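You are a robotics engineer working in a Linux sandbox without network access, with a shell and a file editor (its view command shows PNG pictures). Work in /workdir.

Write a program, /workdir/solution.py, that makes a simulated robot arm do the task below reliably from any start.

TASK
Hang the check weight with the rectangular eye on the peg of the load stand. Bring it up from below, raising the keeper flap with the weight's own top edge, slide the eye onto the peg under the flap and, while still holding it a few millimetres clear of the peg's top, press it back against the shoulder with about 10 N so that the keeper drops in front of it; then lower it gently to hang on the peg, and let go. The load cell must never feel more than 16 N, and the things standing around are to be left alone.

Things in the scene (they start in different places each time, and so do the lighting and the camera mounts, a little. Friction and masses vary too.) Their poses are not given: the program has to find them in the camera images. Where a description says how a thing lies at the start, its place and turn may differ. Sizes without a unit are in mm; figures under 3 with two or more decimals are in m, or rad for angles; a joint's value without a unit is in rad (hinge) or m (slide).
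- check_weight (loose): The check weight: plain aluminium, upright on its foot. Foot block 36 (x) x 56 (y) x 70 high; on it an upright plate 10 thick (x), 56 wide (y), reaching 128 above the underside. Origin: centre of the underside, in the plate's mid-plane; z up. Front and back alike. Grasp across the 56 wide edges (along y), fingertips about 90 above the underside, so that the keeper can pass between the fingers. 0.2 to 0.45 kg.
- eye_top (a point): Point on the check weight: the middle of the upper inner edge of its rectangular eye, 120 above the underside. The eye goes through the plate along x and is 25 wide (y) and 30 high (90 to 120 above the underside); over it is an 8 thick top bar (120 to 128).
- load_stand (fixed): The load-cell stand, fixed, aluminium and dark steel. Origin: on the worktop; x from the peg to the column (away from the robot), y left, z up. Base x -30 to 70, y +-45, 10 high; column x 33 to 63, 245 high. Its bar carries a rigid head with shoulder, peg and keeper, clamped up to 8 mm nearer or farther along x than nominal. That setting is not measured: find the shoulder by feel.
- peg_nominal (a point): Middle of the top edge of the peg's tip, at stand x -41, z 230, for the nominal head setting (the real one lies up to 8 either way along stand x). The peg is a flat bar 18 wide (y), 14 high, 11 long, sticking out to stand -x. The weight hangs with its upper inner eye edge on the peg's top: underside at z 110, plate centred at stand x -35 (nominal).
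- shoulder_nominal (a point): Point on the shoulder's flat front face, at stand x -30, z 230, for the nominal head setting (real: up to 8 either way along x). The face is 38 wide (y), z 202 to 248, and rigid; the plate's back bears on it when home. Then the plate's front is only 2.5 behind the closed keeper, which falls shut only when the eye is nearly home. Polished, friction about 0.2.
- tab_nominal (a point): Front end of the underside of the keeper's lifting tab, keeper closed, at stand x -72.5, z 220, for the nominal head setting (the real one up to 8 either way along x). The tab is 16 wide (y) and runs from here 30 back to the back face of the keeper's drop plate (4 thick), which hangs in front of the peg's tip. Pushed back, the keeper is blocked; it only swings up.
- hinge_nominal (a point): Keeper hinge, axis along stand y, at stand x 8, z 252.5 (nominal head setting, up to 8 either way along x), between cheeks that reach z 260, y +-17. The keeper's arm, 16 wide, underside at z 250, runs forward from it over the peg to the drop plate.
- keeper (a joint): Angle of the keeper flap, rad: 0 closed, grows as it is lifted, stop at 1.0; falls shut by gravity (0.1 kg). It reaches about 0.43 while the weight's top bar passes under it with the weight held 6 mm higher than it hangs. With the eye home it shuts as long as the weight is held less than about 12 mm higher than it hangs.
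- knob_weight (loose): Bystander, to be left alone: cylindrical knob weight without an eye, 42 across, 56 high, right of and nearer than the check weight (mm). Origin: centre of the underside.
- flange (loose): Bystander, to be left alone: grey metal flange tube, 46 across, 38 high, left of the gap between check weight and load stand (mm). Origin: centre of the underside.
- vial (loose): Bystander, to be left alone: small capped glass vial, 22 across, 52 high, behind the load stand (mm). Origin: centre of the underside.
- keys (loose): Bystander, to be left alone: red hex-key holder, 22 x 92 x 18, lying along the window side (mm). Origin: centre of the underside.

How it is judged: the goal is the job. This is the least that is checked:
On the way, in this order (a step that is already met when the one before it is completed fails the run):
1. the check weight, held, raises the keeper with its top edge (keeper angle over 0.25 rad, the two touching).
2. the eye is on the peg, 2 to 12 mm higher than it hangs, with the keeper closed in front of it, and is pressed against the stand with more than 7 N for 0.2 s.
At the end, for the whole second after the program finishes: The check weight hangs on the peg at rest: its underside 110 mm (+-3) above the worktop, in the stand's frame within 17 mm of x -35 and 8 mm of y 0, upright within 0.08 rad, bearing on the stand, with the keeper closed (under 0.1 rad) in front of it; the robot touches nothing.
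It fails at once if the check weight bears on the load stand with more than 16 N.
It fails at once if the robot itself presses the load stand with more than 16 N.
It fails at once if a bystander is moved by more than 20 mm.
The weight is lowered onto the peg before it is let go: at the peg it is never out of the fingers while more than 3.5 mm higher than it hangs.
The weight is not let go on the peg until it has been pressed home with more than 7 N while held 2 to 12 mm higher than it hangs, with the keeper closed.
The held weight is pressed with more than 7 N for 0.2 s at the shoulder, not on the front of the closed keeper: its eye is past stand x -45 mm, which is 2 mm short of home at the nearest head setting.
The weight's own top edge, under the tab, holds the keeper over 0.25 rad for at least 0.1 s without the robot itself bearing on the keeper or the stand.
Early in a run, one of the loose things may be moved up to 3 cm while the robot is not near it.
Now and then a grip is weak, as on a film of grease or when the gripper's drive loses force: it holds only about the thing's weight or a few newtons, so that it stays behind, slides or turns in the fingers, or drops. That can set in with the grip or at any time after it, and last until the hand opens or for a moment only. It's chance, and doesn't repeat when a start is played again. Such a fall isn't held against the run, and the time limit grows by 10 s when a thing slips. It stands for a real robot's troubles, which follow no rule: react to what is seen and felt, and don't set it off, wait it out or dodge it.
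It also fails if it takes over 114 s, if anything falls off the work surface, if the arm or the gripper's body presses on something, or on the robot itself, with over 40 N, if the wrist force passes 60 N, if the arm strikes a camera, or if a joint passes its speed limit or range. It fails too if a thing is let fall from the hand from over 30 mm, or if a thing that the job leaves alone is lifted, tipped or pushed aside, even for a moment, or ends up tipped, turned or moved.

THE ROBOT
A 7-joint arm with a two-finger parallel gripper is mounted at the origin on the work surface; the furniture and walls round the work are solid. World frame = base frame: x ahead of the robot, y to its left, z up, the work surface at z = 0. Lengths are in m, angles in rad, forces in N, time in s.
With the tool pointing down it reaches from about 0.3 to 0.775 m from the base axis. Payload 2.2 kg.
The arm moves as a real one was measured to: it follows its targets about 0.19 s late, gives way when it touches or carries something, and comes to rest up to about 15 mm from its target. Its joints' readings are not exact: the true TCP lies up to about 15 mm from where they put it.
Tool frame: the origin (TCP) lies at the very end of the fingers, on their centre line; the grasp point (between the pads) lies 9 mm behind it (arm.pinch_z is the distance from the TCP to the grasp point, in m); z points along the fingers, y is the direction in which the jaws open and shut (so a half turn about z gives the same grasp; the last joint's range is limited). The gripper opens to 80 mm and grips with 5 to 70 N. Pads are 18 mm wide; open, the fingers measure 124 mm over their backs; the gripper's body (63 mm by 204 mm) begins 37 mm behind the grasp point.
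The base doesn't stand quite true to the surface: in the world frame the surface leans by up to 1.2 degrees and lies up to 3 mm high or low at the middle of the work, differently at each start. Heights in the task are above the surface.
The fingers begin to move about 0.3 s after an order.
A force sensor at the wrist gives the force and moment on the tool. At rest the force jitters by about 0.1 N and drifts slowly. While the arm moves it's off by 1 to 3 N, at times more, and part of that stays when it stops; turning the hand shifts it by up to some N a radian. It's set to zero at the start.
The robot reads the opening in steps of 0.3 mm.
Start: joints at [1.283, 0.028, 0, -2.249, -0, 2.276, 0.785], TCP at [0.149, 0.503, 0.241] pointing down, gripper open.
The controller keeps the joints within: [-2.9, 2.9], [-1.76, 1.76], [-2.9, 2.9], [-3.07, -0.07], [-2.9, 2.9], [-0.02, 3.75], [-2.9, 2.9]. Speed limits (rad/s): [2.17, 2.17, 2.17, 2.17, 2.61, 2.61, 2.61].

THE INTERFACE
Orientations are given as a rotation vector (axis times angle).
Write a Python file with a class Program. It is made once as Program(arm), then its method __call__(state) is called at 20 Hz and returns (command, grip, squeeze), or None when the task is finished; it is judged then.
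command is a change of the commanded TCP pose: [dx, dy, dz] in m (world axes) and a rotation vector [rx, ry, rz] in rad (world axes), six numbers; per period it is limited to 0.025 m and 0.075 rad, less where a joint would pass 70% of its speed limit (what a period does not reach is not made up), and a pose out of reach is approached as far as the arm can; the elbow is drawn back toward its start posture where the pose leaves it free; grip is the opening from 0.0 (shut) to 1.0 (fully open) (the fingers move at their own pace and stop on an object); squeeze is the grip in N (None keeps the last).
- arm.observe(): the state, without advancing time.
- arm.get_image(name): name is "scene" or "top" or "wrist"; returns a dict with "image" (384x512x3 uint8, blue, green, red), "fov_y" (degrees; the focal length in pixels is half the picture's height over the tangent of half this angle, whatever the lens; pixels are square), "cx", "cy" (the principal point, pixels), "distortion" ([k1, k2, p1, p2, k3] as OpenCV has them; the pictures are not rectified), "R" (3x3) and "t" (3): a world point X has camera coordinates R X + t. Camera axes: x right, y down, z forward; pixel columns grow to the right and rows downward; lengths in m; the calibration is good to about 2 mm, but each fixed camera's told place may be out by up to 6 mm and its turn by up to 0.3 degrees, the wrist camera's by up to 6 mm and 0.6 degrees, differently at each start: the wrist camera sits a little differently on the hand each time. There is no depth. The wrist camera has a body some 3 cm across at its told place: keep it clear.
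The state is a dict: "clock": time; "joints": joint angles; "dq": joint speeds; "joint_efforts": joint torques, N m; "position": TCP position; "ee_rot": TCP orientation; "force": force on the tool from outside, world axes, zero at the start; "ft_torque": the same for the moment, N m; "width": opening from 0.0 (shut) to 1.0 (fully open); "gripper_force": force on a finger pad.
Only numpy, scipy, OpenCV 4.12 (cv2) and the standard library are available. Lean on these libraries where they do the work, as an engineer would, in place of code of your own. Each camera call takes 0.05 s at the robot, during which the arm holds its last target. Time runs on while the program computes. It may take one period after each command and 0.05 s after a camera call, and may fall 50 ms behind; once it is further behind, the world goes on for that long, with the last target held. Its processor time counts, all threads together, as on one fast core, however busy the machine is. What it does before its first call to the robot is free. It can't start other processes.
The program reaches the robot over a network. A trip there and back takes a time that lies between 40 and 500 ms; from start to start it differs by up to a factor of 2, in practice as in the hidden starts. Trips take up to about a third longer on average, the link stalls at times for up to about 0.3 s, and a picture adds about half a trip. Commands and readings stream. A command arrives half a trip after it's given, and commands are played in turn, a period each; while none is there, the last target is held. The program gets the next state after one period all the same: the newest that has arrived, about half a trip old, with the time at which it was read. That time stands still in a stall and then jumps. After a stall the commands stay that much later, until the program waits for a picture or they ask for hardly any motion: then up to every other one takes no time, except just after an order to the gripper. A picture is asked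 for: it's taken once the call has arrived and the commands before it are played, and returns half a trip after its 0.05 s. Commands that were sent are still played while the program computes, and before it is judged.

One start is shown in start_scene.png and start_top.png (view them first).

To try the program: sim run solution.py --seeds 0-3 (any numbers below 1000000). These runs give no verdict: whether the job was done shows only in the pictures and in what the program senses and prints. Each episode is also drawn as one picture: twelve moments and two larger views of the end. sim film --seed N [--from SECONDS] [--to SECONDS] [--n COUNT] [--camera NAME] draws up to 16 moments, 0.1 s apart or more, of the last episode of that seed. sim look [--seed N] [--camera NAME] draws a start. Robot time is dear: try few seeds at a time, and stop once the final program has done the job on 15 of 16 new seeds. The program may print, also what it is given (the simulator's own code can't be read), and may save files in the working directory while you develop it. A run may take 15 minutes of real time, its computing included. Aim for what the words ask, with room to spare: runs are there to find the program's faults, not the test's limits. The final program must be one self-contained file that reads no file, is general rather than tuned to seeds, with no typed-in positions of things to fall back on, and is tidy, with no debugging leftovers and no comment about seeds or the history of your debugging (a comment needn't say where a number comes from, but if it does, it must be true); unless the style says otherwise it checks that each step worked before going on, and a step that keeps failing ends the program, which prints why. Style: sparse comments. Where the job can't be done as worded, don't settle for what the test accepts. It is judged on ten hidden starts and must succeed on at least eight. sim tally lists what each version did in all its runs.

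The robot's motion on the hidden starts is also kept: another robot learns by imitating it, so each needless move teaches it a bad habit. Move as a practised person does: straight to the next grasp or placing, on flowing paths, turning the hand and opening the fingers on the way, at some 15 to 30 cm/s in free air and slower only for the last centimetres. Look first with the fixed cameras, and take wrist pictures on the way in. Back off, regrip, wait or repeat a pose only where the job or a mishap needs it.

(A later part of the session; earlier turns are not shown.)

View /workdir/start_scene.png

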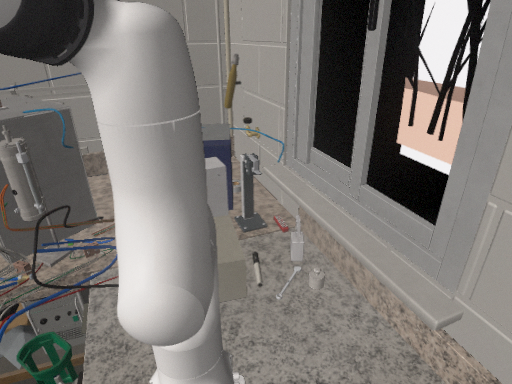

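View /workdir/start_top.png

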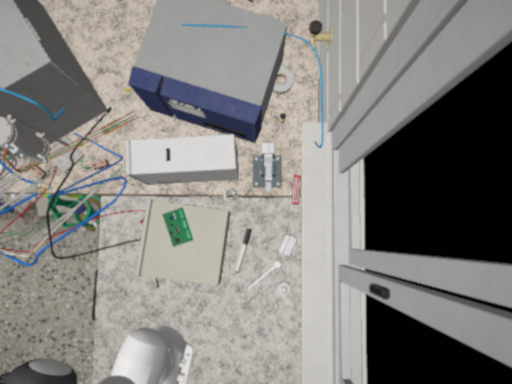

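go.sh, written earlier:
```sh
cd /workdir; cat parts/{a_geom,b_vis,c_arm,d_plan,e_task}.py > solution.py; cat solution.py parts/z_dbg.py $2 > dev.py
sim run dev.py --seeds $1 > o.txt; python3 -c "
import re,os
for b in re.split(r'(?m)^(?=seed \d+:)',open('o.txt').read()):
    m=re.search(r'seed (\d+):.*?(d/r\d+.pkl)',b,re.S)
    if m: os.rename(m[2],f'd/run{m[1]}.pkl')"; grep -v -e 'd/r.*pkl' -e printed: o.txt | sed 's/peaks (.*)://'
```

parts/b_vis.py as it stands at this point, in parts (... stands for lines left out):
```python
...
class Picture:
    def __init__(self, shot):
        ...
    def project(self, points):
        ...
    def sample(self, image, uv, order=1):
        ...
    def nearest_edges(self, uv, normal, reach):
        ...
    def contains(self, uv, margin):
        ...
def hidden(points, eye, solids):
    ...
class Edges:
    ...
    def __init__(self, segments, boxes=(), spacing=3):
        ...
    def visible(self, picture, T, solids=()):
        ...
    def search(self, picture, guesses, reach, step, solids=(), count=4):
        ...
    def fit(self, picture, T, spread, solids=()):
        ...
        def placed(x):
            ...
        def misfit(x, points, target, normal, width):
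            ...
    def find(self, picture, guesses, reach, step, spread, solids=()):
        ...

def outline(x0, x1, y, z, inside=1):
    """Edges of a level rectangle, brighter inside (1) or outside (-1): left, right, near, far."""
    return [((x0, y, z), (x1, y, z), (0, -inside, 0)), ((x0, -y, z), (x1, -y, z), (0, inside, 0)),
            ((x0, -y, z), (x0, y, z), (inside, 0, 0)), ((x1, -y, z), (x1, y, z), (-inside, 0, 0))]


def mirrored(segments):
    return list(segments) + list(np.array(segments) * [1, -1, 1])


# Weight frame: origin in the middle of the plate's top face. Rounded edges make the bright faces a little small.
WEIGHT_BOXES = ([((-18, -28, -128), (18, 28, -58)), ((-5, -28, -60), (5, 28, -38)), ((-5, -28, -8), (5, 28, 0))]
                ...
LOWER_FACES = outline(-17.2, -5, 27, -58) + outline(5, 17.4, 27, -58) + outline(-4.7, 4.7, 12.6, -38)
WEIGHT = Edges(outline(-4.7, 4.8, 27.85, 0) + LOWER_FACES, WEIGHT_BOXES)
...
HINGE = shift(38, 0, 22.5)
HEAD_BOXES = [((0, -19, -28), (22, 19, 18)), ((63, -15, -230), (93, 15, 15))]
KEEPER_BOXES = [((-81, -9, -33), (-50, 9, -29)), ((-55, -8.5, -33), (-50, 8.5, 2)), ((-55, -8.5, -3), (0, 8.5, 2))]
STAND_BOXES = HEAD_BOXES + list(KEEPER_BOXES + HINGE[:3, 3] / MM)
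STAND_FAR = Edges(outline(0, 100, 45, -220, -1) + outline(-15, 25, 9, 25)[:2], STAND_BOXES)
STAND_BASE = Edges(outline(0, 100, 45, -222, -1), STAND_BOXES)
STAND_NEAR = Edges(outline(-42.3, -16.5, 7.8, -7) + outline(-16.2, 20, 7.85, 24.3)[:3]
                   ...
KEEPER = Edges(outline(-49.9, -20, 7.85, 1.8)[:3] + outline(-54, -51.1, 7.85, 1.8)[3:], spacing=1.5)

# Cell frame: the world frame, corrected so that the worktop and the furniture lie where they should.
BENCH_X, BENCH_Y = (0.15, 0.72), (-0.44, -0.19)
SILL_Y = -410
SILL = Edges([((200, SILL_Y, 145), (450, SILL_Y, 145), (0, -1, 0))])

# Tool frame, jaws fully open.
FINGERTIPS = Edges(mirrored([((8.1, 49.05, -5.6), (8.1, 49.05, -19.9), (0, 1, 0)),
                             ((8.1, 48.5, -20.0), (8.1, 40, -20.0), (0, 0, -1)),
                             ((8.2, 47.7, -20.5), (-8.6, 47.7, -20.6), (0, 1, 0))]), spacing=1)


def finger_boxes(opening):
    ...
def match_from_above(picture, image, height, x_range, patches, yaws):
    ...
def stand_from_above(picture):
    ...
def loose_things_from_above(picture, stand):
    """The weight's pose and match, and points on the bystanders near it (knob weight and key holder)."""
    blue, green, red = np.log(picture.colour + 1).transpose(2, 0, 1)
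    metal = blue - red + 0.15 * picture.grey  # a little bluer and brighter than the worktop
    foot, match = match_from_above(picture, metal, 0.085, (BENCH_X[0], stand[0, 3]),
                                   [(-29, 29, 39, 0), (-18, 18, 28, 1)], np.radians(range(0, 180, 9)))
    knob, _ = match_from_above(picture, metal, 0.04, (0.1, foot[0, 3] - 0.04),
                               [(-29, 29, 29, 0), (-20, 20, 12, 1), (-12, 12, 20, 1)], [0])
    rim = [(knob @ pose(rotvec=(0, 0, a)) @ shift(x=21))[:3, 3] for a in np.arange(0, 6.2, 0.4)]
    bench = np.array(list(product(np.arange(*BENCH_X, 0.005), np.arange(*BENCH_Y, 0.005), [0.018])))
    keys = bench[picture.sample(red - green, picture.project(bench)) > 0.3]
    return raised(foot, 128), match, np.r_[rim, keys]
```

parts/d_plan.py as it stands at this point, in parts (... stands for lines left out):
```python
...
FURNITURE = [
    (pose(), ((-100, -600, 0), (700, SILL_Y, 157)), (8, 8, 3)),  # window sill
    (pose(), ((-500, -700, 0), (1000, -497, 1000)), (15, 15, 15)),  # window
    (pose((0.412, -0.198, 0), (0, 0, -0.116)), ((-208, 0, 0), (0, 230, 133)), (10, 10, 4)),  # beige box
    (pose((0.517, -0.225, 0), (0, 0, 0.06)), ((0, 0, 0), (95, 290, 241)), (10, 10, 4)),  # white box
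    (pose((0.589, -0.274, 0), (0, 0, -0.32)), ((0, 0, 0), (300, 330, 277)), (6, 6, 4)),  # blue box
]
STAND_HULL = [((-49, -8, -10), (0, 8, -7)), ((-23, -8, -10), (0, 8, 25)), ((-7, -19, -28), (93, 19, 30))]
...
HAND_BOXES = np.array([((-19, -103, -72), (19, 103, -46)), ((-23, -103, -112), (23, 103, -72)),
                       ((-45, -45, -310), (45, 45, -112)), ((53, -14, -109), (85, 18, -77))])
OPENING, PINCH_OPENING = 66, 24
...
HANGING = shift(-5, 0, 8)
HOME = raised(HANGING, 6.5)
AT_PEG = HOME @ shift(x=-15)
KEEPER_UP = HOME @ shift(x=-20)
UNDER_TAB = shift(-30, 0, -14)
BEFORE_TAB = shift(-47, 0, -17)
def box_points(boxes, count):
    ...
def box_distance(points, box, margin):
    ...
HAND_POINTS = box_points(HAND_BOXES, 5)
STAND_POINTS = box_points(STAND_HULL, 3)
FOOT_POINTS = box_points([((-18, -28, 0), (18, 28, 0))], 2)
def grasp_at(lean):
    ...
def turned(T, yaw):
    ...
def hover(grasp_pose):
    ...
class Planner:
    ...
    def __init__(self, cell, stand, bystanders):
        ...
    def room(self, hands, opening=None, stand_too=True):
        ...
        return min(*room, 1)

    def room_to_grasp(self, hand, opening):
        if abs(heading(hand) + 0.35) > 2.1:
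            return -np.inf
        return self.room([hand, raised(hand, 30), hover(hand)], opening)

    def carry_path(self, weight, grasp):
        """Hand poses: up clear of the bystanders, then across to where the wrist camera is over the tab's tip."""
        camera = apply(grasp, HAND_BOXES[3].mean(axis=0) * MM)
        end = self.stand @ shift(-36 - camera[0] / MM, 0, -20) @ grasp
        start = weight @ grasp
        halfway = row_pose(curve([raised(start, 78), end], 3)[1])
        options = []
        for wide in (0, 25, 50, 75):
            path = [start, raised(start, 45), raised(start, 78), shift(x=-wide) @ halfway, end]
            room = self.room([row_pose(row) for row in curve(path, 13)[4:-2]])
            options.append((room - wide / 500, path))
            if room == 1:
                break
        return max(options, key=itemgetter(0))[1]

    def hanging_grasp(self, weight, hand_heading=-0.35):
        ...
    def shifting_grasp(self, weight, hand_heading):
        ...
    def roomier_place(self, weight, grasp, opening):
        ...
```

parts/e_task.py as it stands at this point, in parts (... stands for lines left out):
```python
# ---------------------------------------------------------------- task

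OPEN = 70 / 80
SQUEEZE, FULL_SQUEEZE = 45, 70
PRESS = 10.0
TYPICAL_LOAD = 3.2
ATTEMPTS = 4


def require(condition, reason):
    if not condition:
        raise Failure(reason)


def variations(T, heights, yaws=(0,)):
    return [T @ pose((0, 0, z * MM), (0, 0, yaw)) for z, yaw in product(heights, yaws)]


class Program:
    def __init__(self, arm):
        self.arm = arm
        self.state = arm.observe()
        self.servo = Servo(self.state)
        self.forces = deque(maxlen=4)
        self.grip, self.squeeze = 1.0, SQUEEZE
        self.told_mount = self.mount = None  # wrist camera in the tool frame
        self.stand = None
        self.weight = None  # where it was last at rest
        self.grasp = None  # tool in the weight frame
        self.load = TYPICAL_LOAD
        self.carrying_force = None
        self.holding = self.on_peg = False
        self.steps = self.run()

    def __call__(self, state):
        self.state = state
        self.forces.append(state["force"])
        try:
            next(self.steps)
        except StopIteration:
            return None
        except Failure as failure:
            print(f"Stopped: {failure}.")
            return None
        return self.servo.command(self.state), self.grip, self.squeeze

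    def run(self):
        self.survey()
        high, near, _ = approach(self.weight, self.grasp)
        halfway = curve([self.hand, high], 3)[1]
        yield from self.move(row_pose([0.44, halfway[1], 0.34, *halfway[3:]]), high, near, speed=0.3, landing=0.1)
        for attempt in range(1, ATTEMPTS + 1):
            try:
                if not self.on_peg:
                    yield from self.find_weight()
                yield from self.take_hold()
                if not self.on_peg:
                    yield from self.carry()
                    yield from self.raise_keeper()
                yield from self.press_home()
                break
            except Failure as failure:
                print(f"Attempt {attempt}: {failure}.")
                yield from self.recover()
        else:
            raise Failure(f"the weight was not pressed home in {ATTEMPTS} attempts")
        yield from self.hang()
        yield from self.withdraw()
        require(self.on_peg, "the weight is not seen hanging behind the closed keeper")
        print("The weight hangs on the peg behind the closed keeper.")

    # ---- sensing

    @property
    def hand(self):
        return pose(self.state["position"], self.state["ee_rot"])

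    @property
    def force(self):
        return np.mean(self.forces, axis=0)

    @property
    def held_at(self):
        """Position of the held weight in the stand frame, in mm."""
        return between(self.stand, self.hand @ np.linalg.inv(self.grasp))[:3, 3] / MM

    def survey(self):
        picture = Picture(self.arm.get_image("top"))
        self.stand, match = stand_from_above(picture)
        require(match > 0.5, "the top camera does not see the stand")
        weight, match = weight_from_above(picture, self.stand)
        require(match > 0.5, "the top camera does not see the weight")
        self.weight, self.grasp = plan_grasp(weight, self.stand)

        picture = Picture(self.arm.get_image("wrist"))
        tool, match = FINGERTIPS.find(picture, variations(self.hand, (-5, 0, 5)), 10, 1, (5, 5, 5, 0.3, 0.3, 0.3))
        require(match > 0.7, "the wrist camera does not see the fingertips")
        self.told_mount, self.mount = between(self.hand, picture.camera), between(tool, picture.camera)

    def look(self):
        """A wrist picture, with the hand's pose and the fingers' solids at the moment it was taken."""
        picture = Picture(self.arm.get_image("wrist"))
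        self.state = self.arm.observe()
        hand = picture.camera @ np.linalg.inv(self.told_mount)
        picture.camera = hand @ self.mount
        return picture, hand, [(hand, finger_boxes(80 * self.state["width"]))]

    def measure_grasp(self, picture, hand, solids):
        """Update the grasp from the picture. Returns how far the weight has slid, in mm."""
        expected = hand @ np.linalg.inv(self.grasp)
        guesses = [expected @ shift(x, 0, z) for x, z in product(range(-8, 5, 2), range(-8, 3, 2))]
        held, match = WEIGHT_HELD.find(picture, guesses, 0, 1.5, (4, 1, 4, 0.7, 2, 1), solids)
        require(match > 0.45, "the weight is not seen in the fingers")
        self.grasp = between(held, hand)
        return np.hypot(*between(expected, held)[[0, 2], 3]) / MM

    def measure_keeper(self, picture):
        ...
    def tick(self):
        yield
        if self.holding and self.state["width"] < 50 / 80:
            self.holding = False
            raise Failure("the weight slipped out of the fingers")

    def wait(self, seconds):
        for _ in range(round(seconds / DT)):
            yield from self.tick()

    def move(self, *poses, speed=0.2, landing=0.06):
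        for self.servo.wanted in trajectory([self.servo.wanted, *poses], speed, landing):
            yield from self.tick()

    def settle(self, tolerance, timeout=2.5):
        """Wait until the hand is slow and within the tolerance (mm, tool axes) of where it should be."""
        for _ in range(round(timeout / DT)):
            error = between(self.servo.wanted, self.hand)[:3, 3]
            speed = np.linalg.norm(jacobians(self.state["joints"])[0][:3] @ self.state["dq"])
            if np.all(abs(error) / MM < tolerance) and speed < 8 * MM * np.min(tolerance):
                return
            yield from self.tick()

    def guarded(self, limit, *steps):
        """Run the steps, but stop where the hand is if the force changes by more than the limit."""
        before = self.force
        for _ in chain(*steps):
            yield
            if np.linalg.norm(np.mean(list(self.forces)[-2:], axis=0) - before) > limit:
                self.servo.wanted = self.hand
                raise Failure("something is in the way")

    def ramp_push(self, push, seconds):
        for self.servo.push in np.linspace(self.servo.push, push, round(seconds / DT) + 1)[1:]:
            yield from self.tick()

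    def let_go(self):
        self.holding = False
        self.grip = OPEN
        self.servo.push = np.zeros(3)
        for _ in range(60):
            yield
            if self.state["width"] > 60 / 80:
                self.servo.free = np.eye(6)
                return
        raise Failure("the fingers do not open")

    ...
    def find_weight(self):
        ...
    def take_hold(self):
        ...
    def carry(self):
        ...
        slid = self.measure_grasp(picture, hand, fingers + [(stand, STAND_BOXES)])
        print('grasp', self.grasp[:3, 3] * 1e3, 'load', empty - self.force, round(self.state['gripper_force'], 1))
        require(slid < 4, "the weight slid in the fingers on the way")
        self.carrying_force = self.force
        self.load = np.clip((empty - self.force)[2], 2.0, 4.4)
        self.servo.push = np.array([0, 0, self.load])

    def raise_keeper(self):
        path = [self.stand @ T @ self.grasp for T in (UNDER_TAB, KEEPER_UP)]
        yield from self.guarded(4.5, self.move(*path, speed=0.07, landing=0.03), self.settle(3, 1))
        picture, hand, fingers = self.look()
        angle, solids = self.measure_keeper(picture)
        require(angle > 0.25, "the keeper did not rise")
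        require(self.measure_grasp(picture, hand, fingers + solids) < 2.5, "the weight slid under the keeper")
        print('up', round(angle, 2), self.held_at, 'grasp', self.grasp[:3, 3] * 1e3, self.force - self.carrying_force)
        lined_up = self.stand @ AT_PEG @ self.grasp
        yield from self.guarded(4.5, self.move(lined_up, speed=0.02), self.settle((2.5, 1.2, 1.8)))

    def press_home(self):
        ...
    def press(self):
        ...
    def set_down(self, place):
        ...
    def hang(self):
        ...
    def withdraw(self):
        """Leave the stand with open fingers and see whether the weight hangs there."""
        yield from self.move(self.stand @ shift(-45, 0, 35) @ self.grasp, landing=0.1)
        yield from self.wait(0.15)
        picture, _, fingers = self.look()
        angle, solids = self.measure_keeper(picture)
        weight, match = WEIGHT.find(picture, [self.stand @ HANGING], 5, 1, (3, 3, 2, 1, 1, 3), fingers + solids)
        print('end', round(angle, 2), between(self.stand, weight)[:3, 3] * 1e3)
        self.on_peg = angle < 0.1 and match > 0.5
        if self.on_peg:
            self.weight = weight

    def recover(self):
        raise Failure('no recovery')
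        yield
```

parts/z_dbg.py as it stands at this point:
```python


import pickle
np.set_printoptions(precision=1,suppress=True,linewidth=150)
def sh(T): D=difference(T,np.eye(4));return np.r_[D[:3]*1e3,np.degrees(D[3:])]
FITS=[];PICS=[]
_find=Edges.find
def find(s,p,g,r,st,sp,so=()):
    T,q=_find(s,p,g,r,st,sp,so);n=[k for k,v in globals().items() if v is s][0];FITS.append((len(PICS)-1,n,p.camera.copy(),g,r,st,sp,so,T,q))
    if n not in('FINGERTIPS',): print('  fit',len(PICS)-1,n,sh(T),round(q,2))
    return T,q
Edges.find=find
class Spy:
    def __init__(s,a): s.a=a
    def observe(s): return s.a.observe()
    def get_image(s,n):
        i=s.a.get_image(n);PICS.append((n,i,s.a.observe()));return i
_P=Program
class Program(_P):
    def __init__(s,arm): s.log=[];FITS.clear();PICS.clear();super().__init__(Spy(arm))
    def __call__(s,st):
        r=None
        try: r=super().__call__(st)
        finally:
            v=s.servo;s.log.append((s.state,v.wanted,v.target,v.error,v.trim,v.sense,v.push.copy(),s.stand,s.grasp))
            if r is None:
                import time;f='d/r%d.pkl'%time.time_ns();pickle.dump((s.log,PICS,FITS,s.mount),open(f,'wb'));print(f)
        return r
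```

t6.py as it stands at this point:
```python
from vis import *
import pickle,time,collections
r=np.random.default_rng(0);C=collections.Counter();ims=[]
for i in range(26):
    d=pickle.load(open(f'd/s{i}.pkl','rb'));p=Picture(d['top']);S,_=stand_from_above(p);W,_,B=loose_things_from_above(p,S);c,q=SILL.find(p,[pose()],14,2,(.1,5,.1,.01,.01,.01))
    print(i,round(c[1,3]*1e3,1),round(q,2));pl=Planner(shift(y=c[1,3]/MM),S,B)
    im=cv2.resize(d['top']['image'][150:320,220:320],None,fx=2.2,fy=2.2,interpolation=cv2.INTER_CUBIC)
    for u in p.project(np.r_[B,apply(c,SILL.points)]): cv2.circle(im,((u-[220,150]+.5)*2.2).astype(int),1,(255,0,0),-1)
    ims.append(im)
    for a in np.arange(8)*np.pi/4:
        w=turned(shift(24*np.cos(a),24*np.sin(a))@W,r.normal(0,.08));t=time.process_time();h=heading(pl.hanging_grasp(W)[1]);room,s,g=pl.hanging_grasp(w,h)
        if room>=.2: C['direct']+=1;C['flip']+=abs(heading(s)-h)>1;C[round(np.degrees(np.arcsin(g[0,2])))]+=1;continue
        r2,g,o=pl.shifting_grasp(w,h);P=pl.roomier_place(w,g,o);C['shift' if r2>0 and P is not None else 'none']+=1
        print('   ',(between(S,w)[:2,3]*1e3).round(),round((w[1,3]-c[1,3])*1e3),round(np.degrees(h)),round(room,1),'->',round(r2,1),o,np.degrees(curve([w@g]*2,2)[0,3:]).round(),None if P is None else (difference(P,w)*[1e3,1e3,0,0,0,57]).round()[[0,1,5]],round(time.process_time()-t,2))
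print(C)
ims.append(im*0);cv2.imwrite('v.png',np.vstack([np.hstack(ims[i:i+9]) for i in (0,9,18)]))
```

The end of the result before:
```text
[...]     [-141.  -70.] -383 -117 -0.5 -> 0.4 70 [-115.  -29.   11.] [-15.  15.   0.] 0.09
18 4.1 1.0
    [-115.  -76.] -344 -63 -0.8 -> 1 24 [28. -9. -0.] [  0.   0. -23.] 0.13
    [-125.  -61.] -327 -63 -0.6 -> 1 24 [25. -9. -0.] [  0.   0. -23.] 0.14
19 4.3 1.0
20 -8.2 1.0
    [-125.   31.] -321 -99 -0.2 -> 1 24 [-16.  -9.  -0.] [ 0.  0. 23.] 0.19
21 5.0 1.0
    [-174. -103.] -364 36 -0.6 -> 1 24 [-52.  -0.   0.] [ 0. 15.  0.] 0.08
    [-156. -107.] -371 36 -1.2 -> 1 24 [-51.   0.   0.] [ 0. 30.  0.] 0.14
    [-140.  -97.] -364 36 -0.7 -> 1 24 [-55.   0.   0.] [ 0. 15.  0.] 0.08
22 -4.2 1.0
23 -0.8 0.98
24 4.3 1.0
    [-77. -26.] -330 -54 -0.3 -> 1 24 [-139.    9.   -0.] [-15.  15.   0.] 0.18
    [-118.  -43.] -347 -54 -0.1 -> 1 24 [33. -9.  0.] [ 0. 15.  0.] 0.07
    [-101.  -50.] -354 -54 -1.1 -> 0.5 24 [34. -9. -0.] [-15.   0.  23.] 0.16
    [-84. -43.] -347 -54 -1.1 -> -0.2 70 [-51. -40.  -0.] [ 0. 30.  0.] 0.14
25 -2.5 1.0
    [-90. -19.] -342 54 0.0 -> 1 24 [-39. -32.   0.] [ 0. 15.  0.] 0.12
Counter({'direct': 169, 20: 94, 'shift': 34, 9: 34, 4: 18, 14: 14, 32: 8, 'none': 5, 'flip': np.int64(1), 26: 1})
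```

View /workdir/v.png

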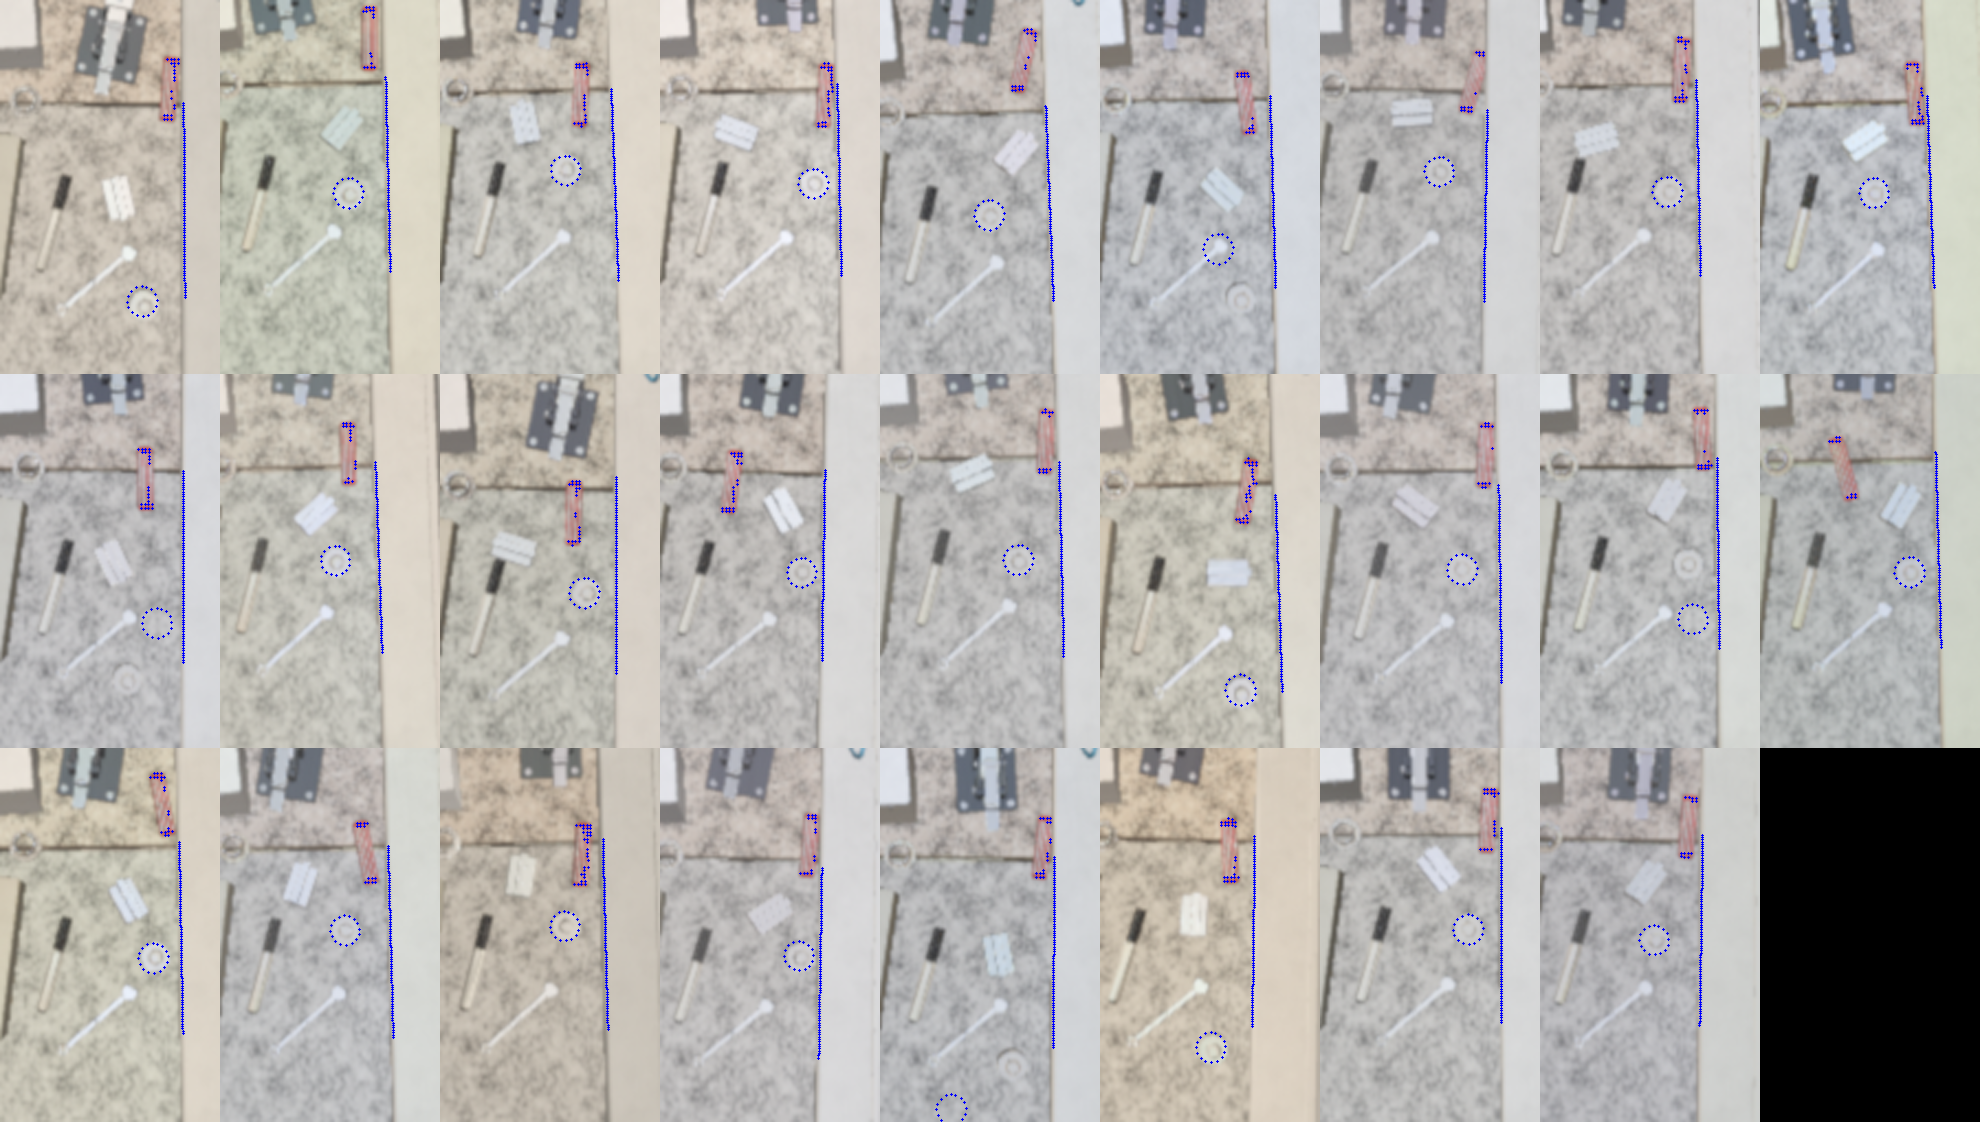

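```bash
cd /workdir; python3 - <<'E'
s=open('parts/b_vis.py').read()
a=s.index("    knob, _ = match_from");b=s.index("    bench = ")
s=s[:a]+'''    knob, _ = KNOB.find(picture, [pose(foot[:3, 3] - [0.125, 0, 0])], 90, 2, (3, 3, 1, 1, 1, 1))
'''+s[b:]
s=s.replace("np.r_[rim, keys]","np.r_[apply(knob, KNOB.points), keys]").replace("> 0.3]","> 0.24]")
s=s.replace('''def mirrored(''','''def ring(radius, z, inside=1):
    spokes = [np.array([np.cos(a), np.sin(a), 0]) for a in np.linspace(0, 2 * np.pi, 13)]
    return [(radius * a + [0, 0, z], radius * b + [0, 0, z], -inside * a) for a, b in zip(spokes, spokes[1:])]


def mirrored(''').replace("# Tool frame, jaws","KNOB = Edges(ring(19.5, 42) + ring(24.5, 42, -1) + ring(12, 42, -1))\n\n# Tool frame, jaws")
open('parts/b_vis.py','w').write(s)

s=open('parts/d_plan.py').read()
s=s.replace('''    def carry_path(''','''    def path_to(self, start, end):
        """Via poses for the empty hand, over the top of the stand if it can't turn or pass below."""
        options = []
        for height in (0, 0.25, 0.31):
            level = max(height, start[2, 3], end[2, 3])
            path = [raised(T, (level - T[2, 3]) / MM) for T in (start, end)] + [end]
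            room = self.room([row_pose(row) for row in curve([start] + path, 14)[2:-1]], OPENING)
            options.append((min(room, 0.2) - height / 10, path))
            if room > 0.2:
                break
        return max(options, key=itemgetter(0))[1]

    def carry_path(''')
open('parts/d_plan.py','w').write(s)

s=open('parts/e_task.py').read()
def sub(a,b,new):
    global s
    i=s.index(a);j=s.index(b,i) if b else len(s);s=s[:i]+new+s[j:]
s=s.replace("OPEN = 70 / 80\n","").replace("ATTEMPTS = 4","ATTEMPTS = 4\nSOME_ROOM = 0.2")
s=s.replace("        self.stand = None\n","        self.planner = self.stand = None\n")
s=s.replace("        self.holding = self.on_peg = False\n","        self.held_width = 0.0  # mm, zero while the hand is empty\n        self.on_peg = self.blocked = False\n")
s=s.replace("WEIGHT_HELD","WEIGHT")
sub("        high, near, _ = approach","        for attempt",'''        near = hover(self.weight @ self.grasp)
        high = near @ shift(z=-110)
        halfway = curve([self.hand, high], 3)[1]
        yield from self.move(row_pose([0.43, halfway[1], 0.33, *halfway[3:]]), high, near, speed=0.3, landing=0.1)
''')
s=s.replace('''                if not self.on_peg:
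                    yield from self.find_weight()
                yield from self.take_hold()
                if not self.on_peg:
''','''                if self.on_peg:
                    yield from self.regrip_on_peg()
                else:
                    yield from self.pick_up()
''')
sub("        weight, match = weight_from_above","        picture = Picture(self.arm.get_image(\"wrist\"))",'''        weight, match, bystanders = loose_things_from_above(picture, self.stand)
        require(match > 0.5, "the top camera does not see the weight")
        sill, match = SILL.find(picture, [pose()], 14, 2, (0.1, 5, 0.1, 0.01, 0.01, 0.01))
        require(match > 0.5, "the top camera does not see the window sill")
        self.planner = Planner(shift(y=sill[1, 3] / MM), self.stand, bystanders)
        room, self.weight, self.grasp = self.planner.hanging_grasp(weight)
        if room < -0.5:
            _, self.grasp, _ = self.planner.shifting_grasp(self.weight, -0.35)

''')
s=s.replace('''        if self.holding and self.state["width"] < 50 / 80:
            self.holding = False
''','''        if self.opening < self.held_width - 5:
            self.held_width = 0.0
''').replace('''    @property
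    def held_at''','''    @property
    def opening(self):
        return 80 * self.state["width"]

    @property
    def held_at''').replace('finger_boxes(80 * self.state["width"])','finger_boxes(self.opening)')
sub("    def settle(","    def guarded",'''    def settle(self, tolerance, timeout=2.5):
        """Wait until the hand is slow and within the tolerance (mm, tool axes) of where it should be."""
        for _ in range(round(timeout / DT)):
            errors = [between(self.servo.wanted, T)[:3, 3] for T in (self.hand, self.servo.history[-7][1])]
            speed = np.linalg.norm(jacobians(self.state["joints"])[0][:3] @ self.state["dq"])
            if np.all(np.abs(errors) / MM < tolerance) and speed < 6 * MM * np.min(tolerance):
                return
            yield from self.tick()

''')
sub("    def let_go(","    def raise_keeper",'''    def close_on(self, width):
        self.grip, self.squeeze = 0.0, SQUEEZE
        for _ in range(40):
            yield
            if self.state["gripper_force"] > 1 and self.opening < width + 3:
                break
        require(abs(self.opening - width) < 4, "the fingers did not close on the weight")
        self.held_width = width
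        self.servo.push = np.array([0, 0, self.load])

    def let_go(self):
        width, self.held_width = self.held_width, 0.0
        self.grip = (width + 13) / 80
        self.servo.push = np.zeros(3)
        for _ in range(60):
            yield
            if self.opening > width + 4:
                self.servo.free = np.eye(6)
                return
        raise Failure("the fingers do not open")

    # ---- steps

    def find_weight(self):
        """Find the standing weight with the wrist camera, and the stand too if its base is in view."""
        yield from self.wait(0.2)
        picture, _, fingers = self.look()
        for reach, guesses in ((45, variations(self.weight, (-10, 0, 10), (-0.12, 0, 0.12))),
                               (80, variations(self.weight, [0], np.arange(-1.5, 1.6, 0.15)))):
            weight, match = WEIGHT.find(picture, guesses, reach, 2.5, (10, 10, 10, 1, 1, 5), fingers)
            if match > 0.7:
                break
        require(match > 0.6, "the wrist camera does not see the weight standing")
        self.weight = weight
        self.stand[2, 3] = weight[2, 3] + 102 * MM
        base, match = STAND_BASE.find(picture, [self.stand], 20, 2, (8, 8, 1, 0.1, 0.1, 2),
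                                      fingers + [(weight, WEIGHT_BOXES)])
        if match > 0.7:
            self.planner.cell[:2, 3] += (base - self.stand)[:2, 3]
            self.stand = base
        self.planner.cell[2, 3] = weight[2, 3] - 128 * MM
        self.planner.stand = self.stand

    def pick_up(self):
        yield from self.find_weight()
        room, weight, grasp = self.planner.hanging_grasp(self.weight, heading(self.hand))
        print('room', round(room, 2), self.planner.cell[:3, 3] * 1e3)
        if room < SOME_ROOM or self.blocked:
            yield from self.shift_weight()
            _, weight, grasp = self.planner.hanging_grasp(self.weight)
        self.weight, self.grasp = weight, grasp
        yield from self.take_hold(OPENING, 56)

    def shift_weight(self):
        """Move the weight out from the sill or the stand, where the hanging grasp does not fit."""
        room, self.grasp, opening = self.planner.shifting_grasp(self.weight, heading(self.hand))
        place = self.planner.roomier_place(self.weight, self.grasp, opening)
        require(room > -0.5 and place is not None, "the hand has no room at the weight")
        print('SHIFT', room, opening, difference(place, self.weight) * 1e3)
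        yield from self.take_hold(opening, 10 if opening == PINCH_OPENING else 56)
        path = [raised(T, 12) @ self.grasp for T in (self.weight, place)]
        yield from self.guarded(12, self.move(*path, raised(place, 6) @ self.grasp, speed=0.08))
        self.weight = place
        yield from self.set_down(place)
        yield from self.move(raised(place, 40) @ self.grasp)

    def take_hold(self, opening, width):
        self.grip = opening / 80
        self.blocked = True
        path = self.planner.path_to(self.servo.wanted, raised(self.weight, 23) @ self.grasp)
        yield from self.guarded(8, self.move(*path), self.settle(3, 1))
        picture, _, fingers = self.look()
        weight, match = WEIGHT.find(picture, [self.weight], 9, 1, (5, 5, 5, 1, 1, 3), fingers)
        require(match > 0.5, "the weight is not seen below the fingers")
        self.weight = weight
        self.carrying_force = self.force - [0, 0, self.load]
        descent = self.move(raised(weight, 14) @ self.grasp, weight @ self.grasp, speed=0.06, landing=0.025)
        yield from self.guarded(7, descent, self.settle((1.8, 2, 1)))
        print('lean', round(np.degrees(np.arcsin(self.grasp[0,2]))), self.grasp[:3,3]*1e3, 'got', between(weight, self.hand)[:3,3]*1e3)
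        require(abs(self.hand - self.servo.wanted)[2, 3] < 3 * MM, "the hand does not get down to the weight")
        self.blocked = False
        yield from self.close_on(width)

    def weigh(self, steps):
        """Run the steps while the load that the arm leans against follows the felt one."""
        empty = self.carrying_force[2] + self.load
        for _ in steps:
            if (self.hand - self.weight)[2, 3] > 30 * MM:
                self.load += 0.1 * (np.clip(empty - self.force[2], 2.0, 4.4) - self.load)
                self.servo.push = np.array([0, 0, self.load])
            yield

    def carry(self):
        path = self.planner.carry_path(self.weight, self.grasp)
        yield from self.weigh(self.guarded(12, self.move(*path[1:]), self.settle(4, 1)))
        picture, hand, fingers = self.look()
        held = [(hand @ np.linalg.inv(self.grasp), WEIGHT_BOXES)]
        upright = turned(self.weight, heading(self.stand) - heading(self.weight))
        upright[:3, 3] = self.stand[:3, 3]
        guesses = variations(upright, (-3, 1, 5), (-0.03, 0.03))
        stand, match = STAND_NEAR.find(picture, guesses, 27, 1.5, (10, 10, 4, 0.5, 0.5, 3), fingers + held)
        require(match > 0.5, "the wrist camera does not see the stand")
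        self.stand = stand
        slid = self.measure_grasp(picture, hand, fingers + [(stand, STAND_BOXES)])
        print('grasp', self.grasp[:3, 3] * 1e3, 'load', round(self.load, 1), round(self.state['gripper_force'], 1))
        require(slid < 4, "the weight slid in the fingers on the way")
        self.carrying_force = self.force

''')
s=s.replace("for T in (UNDER_TAB, KEEPER_UP)]","for T in (BEFORE_TAB, UNDER_TAB, KEEPER_UP)]").replace("speed=0.07, landing=0.03","speed=0.06, landing=0.03")
sub("    def recover(",None,'''    def regrip_on_peg(self):
        self.grasp = grasp_at(np.arcsin(self.grasp[0, 2]))
        yield from self.guarded(6, self.move(self.weight @ self.grasp, landing=0.02), self.settle((1.5, 1, 1.2)))
        self.carrying_force = self.force - [0, 0, self.load]
        yield from self.close_on(56)

    def recover(self):
        """Put the weight down if it is still held, and go where the wrist camera can find it again."""
        self.servo.free = np.eye(6)
        self.servo.wanted = self.hand
        self.servo.push = np.array([0, 0, self.load if self.held_width else 0])
        if self.held_width:
            self.squeeze = FULL_SQUEEZE
            try:
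                yield from self.put_back()
                return
            except Failure as failure:
                print(f"While putting it down: {failure}.")
                require(not self.held_width, "the weight could not be put down")
                self.servo.push = np.zeros(3)
        self.grip = OPENING / 80
        below = (self.hand @ np.linalg.inv(self.grasp))[:2, 3]
        if self.held_at[0] > -55:
            yield from self.withdraw()
            if self.on_peg:
                return
            yield from self.move(self.stand @ shift(-125, 0, 0) @ self.grasp)
        elif self.hand[2, 3] < hover(self.weight @ self.grasp)[2, 3]:
            yield from self.move(hover(self.weight @ self.grasp))
        self.weight[:2, 3] = below

    def put_back(self):
        if self.held_at[0] > -11:
            yield from self.wait(0.5)
            yield from self.hang()
            yield from self.withdraw()
            return
        path = self.planner.carry_path(self.weight, self.grasp)[:0:-1]
        if self.held_at[0] > -55:
            retreat = [self.stand @ T @ self.grasp for T in (UNDER_TAB, BEFORE_TAB)]
            if self.held_at[0] > -22:
                retreat.insert(0, self.stand @ KEEPER_UP @ shift(x=-3) @ self.grasp)
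            yield from self.move(*retreat if self.held_at[0] > -40 else [], path[0], speed=0.06)
        else:
            path = path[np.argmin([np.linalg.norm((T - self.hand)[:3, 3]) for T in path]):]
        yield from self.move(*path, raised(self.weight, 12) @ self.grasp)
        yield from self.set_down(self.weight)
        yield from self.move(hover(self.weight @ self.grasp))
''')
open('parts/e_task.py','w').write(s)
s=open('parts/z_dbg.py').read().replace("if n not in('FINGERTIPS',): print('  fit',len(PICS)-1,n,sh(T),round(q,2))","if n.startswith('STAND') or q<.7 or len(PICS) in (3,4): print('  fit',len(PICS)-1,n,sh(T),round(q,2))").replace("p.camera.copy(),g,r,st,sp,so,T,q","p.camera.copy(),[x.copy() for x in g],r,st,sp,so,T.copy(),q")
open('parts/z_dbg.py','w').write(s)
E
cat parts/{a_geom,b_vis,c_arm,d_plan}.py > vis.py; sed -i 's/np.arange(8)/np.arange(0)/' t6.py; python3 t6.py >/dev/null; bash go.sh 4-9
```

View /workdir/v.png

```text
seed 4: ran (37.04 s, 0.98 s of it while the program computed)
   {'wrist_N': 9.78, 'joint_speed': 0.46}
      fit 0 STAND_FAR [ 566.4 -294.2  229.9   -0.2    0.1  -10.1] 0.9
      fit 0 KNOB [ 362.3 -370.    -0.1    0.4   -0.1    0. ] 0.3
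      fit 2 WEIGHT [ 427.8 -388.1  136.5   -2.    -1.1 -131. ] 0.86
      fit 2 STAND_BASE [ 566.2 -306.7  237.5   -0.3    0.1   -8.7] 0.97
    room -1.17 [-0.1 -7.8  8.5]
    SHIFT 1 24 [15. 30.  0.  0.  0.  0.]
      fit 3 WEIGHT [ 428.1 -388.2  137.3   -2.    -1.4 -130.9] 0.77
    lean 0 [  0. -10. -10.] got [  0.  -10.5  -9.1]
    down [-114.4  -69.2 -100. ] [-0.9  1.1  2.6]
    lean 9 [  1.4   0.  -10.7] got [  0.6   0.7 -10.9]
      fit 5 STAND_NEAR [ 579.5 -305.   238.5   -1.6    0.9   -9.3] 0.97
    grasp [ -0.4  -0.  -11. ] load 3.9 45.0
    up 0.37 [-26.1   1.8  12.8] grasp [ -0.3  -0.  -10.8] [-0.3 -0.6 -0.4]
    press -0.01 [-5.4  0.1 15.4] grasp [  0.1  -0.  -10.7] [-9.2  1.1  1.9] [ 8.7 -1.4  3.8]
    down [-6.   0.6  7.3] [-0.9 -0.   3.1]
    end 0.01 [-6.3  0.4  6.9]
    The weight hangs on the peg behind the closed keeper.
seed 5: ran (28.97 s, 0.97 s of it while the program computed)
   {'wrist_N': 9.79, 'joint_speed': 0.46}
      fit 0 STAND_FAR [ 561.4 -287.9  230.     1.    -0.3   -4.8] 0.92
      fit 0 KNOB [ 186.6 -371.9    0.1   -0.2    0.2    0. ] 0.45
      fit 2 WEIGHT [ 311.7 -344.2  131.2    0.     0.   -43.7] 0.94
      fit 2 STAND_BASE [ 556.1 -294.   233.1    1.    -0.3   -3.6] 1.0
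    room 1 [-5.3 -8.4  3.2]
      fit 3 WEIGHT [ 314.1 -341.8  131.9    0.4   -0.   -43.4] 0.98
    lean 20 [  3.1   0.  -13.1] got [  4.4  -1.  -11.7]
      fit 4 STAND_NEAR [ 555.9 -291.8  234.9   -0.3   -0.7   -4.2] 0.8
    grasp [  1.5  -0.  -12.2] load 2.6 45.0
    up 0.38 [-25.3   0.4  13.4] grasp [  1.5  -0.  -12.3] [-0.7  0.1 -0.7]
    press -0.05 [-5.8  0.2 14.6] grasp [  1.7   0.  -12. ] [-9.2  1.5  1.3] [ 8.5 -0.6  2.7]
    down [-6.5 -0.3  8. ] [-0.9  0.2  2. ]
    end -0.05 [-6.7 -0.4  8.1]
    The weight hangs on the peg behind the closed keeper.
seed 6: ran (34.66 s, 1.07 s of it while the program computed)
   {'wrist_N': 9.99, 'joint_speed': 0.66}
      fit 0 STAND_FAR [ 543.6 -314.2  230.1   -0.    -0.7   -2.4] 0.92
      fit 0 KNOB [ 353.  -257.3   -0.1   -0.3   -0.3   -0.1] 0.31
      fit 2 WEIGHT [ 454.6 -322.6  134.7   -0.9    0.1    5.8] 0.99
      fit 2 STAND_BASE [ 542.  -320.7  235.1   -0.    -0.7   -2.1] 0.97
    room -0.97 [ -1.7 -10.    6.7]
    SHIFT 0.4010961472502501 70 [  0.   15.    0.    0.1   6.5 399.9]
      fit 3 WEIGHT [ 456.3 -322.5  135.7   -0.7    0.1    6. ] 0.89
    lean 28 [  0.   0. -13.] got [  0.5  -0.9 -11.5]
    down [-88.3  10.8 -98.9] [0.  0.3 2.5]
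    lean 9 [  1.4   0.  -10.7] got [ -0.    0.9 -11.4]
      fit 5 STAND_NEAR [ 551.8 -319.2  237.3   -1.2    1.3   -2.2] 1.0
    grasp [  0.4  -0.1 -10.9] load 2.3 45.0
    up 0.35 [-25.5   1.   11.7] grasp [  0.8  -0.1 -10.9] [ 0.3 -0.3 -0.8]
    press -0.06 [-5.5 -0.  14.8] grasp [  0.9  -0.1 -10.8] [-9.3  0.3  1.4] [10.2 -0.4  2.1]
    down [-6.5  2.4  7.9] [-0.6  0.   2.3]
      fit 8 WEIGHT [ 545.9 -319.7  251.8   -0.2   -0.3   -2.6] 0.53
    end -0.06 [-6.2  2.  14.3]
    The weight hangs on the peg behind the closed keeper.
seed 7: ran (75.18 s, 1.65 s of it while the program computed)
   {'wrist_N': 17.68, 'joint_speed': 0.54}
      fit 0 STAND_FAR [ 550.  -282.4  230.2    0.9   -0.4   -5.7] 0.92
      fit 0 KNOB [ 351.2 -256.4   -0.1   -0.4   -0.5    0. ] 0.25
      fit 2 WEIGHT [ 377.8 -299.6  134.4   -0.3   -0.    16.9] 0.93
      fit 2 STAND_BASE [ 547.2 -288.5  236.1    0.9   -0.4   -5.2] 0.96
    room 1 [ -2.7 -10.4   6.4]
      fit 3 WEIGHT [ 376.8 -299.7  132.9   -0.2   -0.2   16.9] 1.0
    lean 20 [  3.1   0.  -13.1] got [  3.6  -0.1 -11.9]
      fit 4 STAND_NEAR [ 554.9 -286.2  238.4   -0.5   -0.9   -5.6] 0.8
    grasp [  2.1  -0.1 -13.3] load 4.1 45.0
    Attempt 1: something is in the way.
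    down [-176.7  -30.2 -103.4] [-0.2 -0.2  3.3]
      fit 5 STAND_BASE [ 544.  -283.8  234.6   -0.5   -0.9   -5.5] 0.95
    room 1 [-13.6  -8.    4.4]
    lean 20 [  3.1   0.  -13.1] got [  1.8   1.  -13.1]
      fit 7 STAND_NEAR [ 555.6 -285.6  238.4   -0.6   -1.    -5.5] 0.84
    grasp [  1.7  -0.1 -13. ] load 4.3 45.0
    Attempt 2: something is in the way.
    down [-177.8  -30.8 -102.7] [-0.8  0.4  3.7]
      fit 8 STAND_BASE [ 543.6 -283.5  234.7   -0.6   -1.    -5.5] 0.95
    room 1 [-25.6  -5.9   4.8]
    lean 4 [ 0.6  0.  -9.9] got [ 0.1 -0.7 -9.4]
      fit 10 STAND_NEAR [ 559.4 -287.4  238.5   -0.7    0.4   -5.3] 0.88
    grasp [  1.4  -0.1 -11.6] load 3.6 45.0
    Attempt 3: something is in the way.
    down [-177.4  -31.7 -106.6] [-1.1  0.4  2.9]
      fit 11 STAND_BASE [ 559.4 -287.4  235.5   -0.7    0.4   -5.3] 0.0
    room 1 [-25.6  -5.9   5.5]
    lean 9 [  1.4   0.  -10.7] got [ 2.5  0.1 -9.7]
      fit 13 STAND_NEAR [ 554.5 -287.2  238.6   -0.7   -0.9   -5.5] 0.91
    grasp [  0.3  -0.1 -10.1] load 4.0 45.0
    Attempt 4: something is in the way.
    down [-177.4  -31.1 -102.7] [-0.3  0.2  3. ]
    Stopped: the weight was not pressed home in 4 attempts.
seed 8: ran (39.12 s, 1.02 s of it while the program computed)
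   {'wrist_N': 9.49, 'joint_speed': 0.54}
      fit 0 STAND_FAR [ 531.8 -283.   230.    -0.1   -0.5    6.4] 0.97
      fit 0 KNOB [ 353.3 -260.1   -0.1   -0.    -0.3    0.1] 0.31
      fit 2 WEIGHT [ 423.2 -336.5  131.9   -0.9    1.1   33. ] 1.0
      fit 2 STAND_BASE [ 527.4 -289.2  232.3   -0.1   -0.5    7.6] 0.95
    room -0.08 [ -4.4 -11.3   3.9]
    SHIFT 1 70 [   0.     0.     0.    -5.5   -8.4 -399.9]
      fit 3 WEIGHT [ 424.2 -334.9  131.5   -0.7    1.2   33. ] 0.98
    lean 28 [  0.   0. -13.] got [  0.4  -1.4 -12.9]
    down [-108.   -32.9  -98.6] [0.1 0.4 2.5]
    lean 9 [  1.4   0.  -10.7] got [  3.1  -0.7 -10.3]
      fit 5 STAND_NEAR [ 528.5 -284.9  235.    -1.3    0.3    7.2] 0.99
    grasp [  1.7  -0.1 -10.3] load 2.6 45.0
    up 0.39 [-25.4   0.9  15.8] grasp [  1.9  -0.1 -10.2] [-0.4 -0.3 -0.4]
    press -0.04 [-5.2 -0.2 14.9] grasp [  2.3  -0.1 -10.1] [-8.7 -2.4  0.5] [9.6 1.2 2.5]
    down [-6.   0.7  8.1] [-3.2 -0.1  2.6]
    end -0.11 [-6.5  0.5  6.9]
    The weight hangs on the peg behind the closed keeper.
seed 9: ran (28.64 s, 0.96 s of it while the program computed)
   {'wrist_N': 10.72, 'joint_speed': 0.7}
      fit 0 STAND_FAR [ 572.1 -318.2  229.9   -0.5   -0.     6.4] 0.88
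      fit 0 KNOB [ 142.  -250.8   -0.     0.7   -0.1   -0. ] 0.31
      fit 2 WEIGHT [ 355.7 -316.2  132.3   -1.7   -0.3  -62.9] 1.0
      fit 2 STAND_BASE [ 562.9 -322.8  233.1   -0.5    0.     7.9] 0.97
    room 1 [-9.2 -3.2  4.3]
      fit 3 WEIGHT [ 355.5 -315.6  132.    -1.9   -0.2  -62.8] 0.99
    lean 20 [  3.1   0.  -13.1] got [  4.5  -1.1 -12.6]
      fit 4 STAND_NEAR [ 561.2 -325.6  233.8   -1.7    0.2    7.1] 0.86
    grasp [  2.9  -0.1 -13.5] load 3.0 45.0
    up 0.37 [-26.6   1.2  11.6] grasp [  3.   -0.1 -13.3] [-0.8 -0.  -0.7]
    press -0.04 [-5.7  0.1 14.4] grasp [  3.4  -0.  -12.9] [-9.9 -0.3  2.2] [8.  1.  2.9]
    down [-6.6  1.1  7.1] [-1.9  0.8  2.3]
    end -0.03 [-6.6  1.   6.5]
    The weight hangs on the peg behind the closed keeper.
seed 4 drawn, picture: /workdir/pics/film_45_4.png
seed 5 drawn, picture: /workdir/pics/film_45_5.png
seed 6 drawn, picture: /workdir/pics/film_45_6.png
seed 7 drawn, picture: /workdir/pics/film_45_7.png
seed 8 drawn, picture: /workdir/pics/film_45_8.png
seed 9 drawn, picture: /workdir/pics/film_45_9.png
6 run
```

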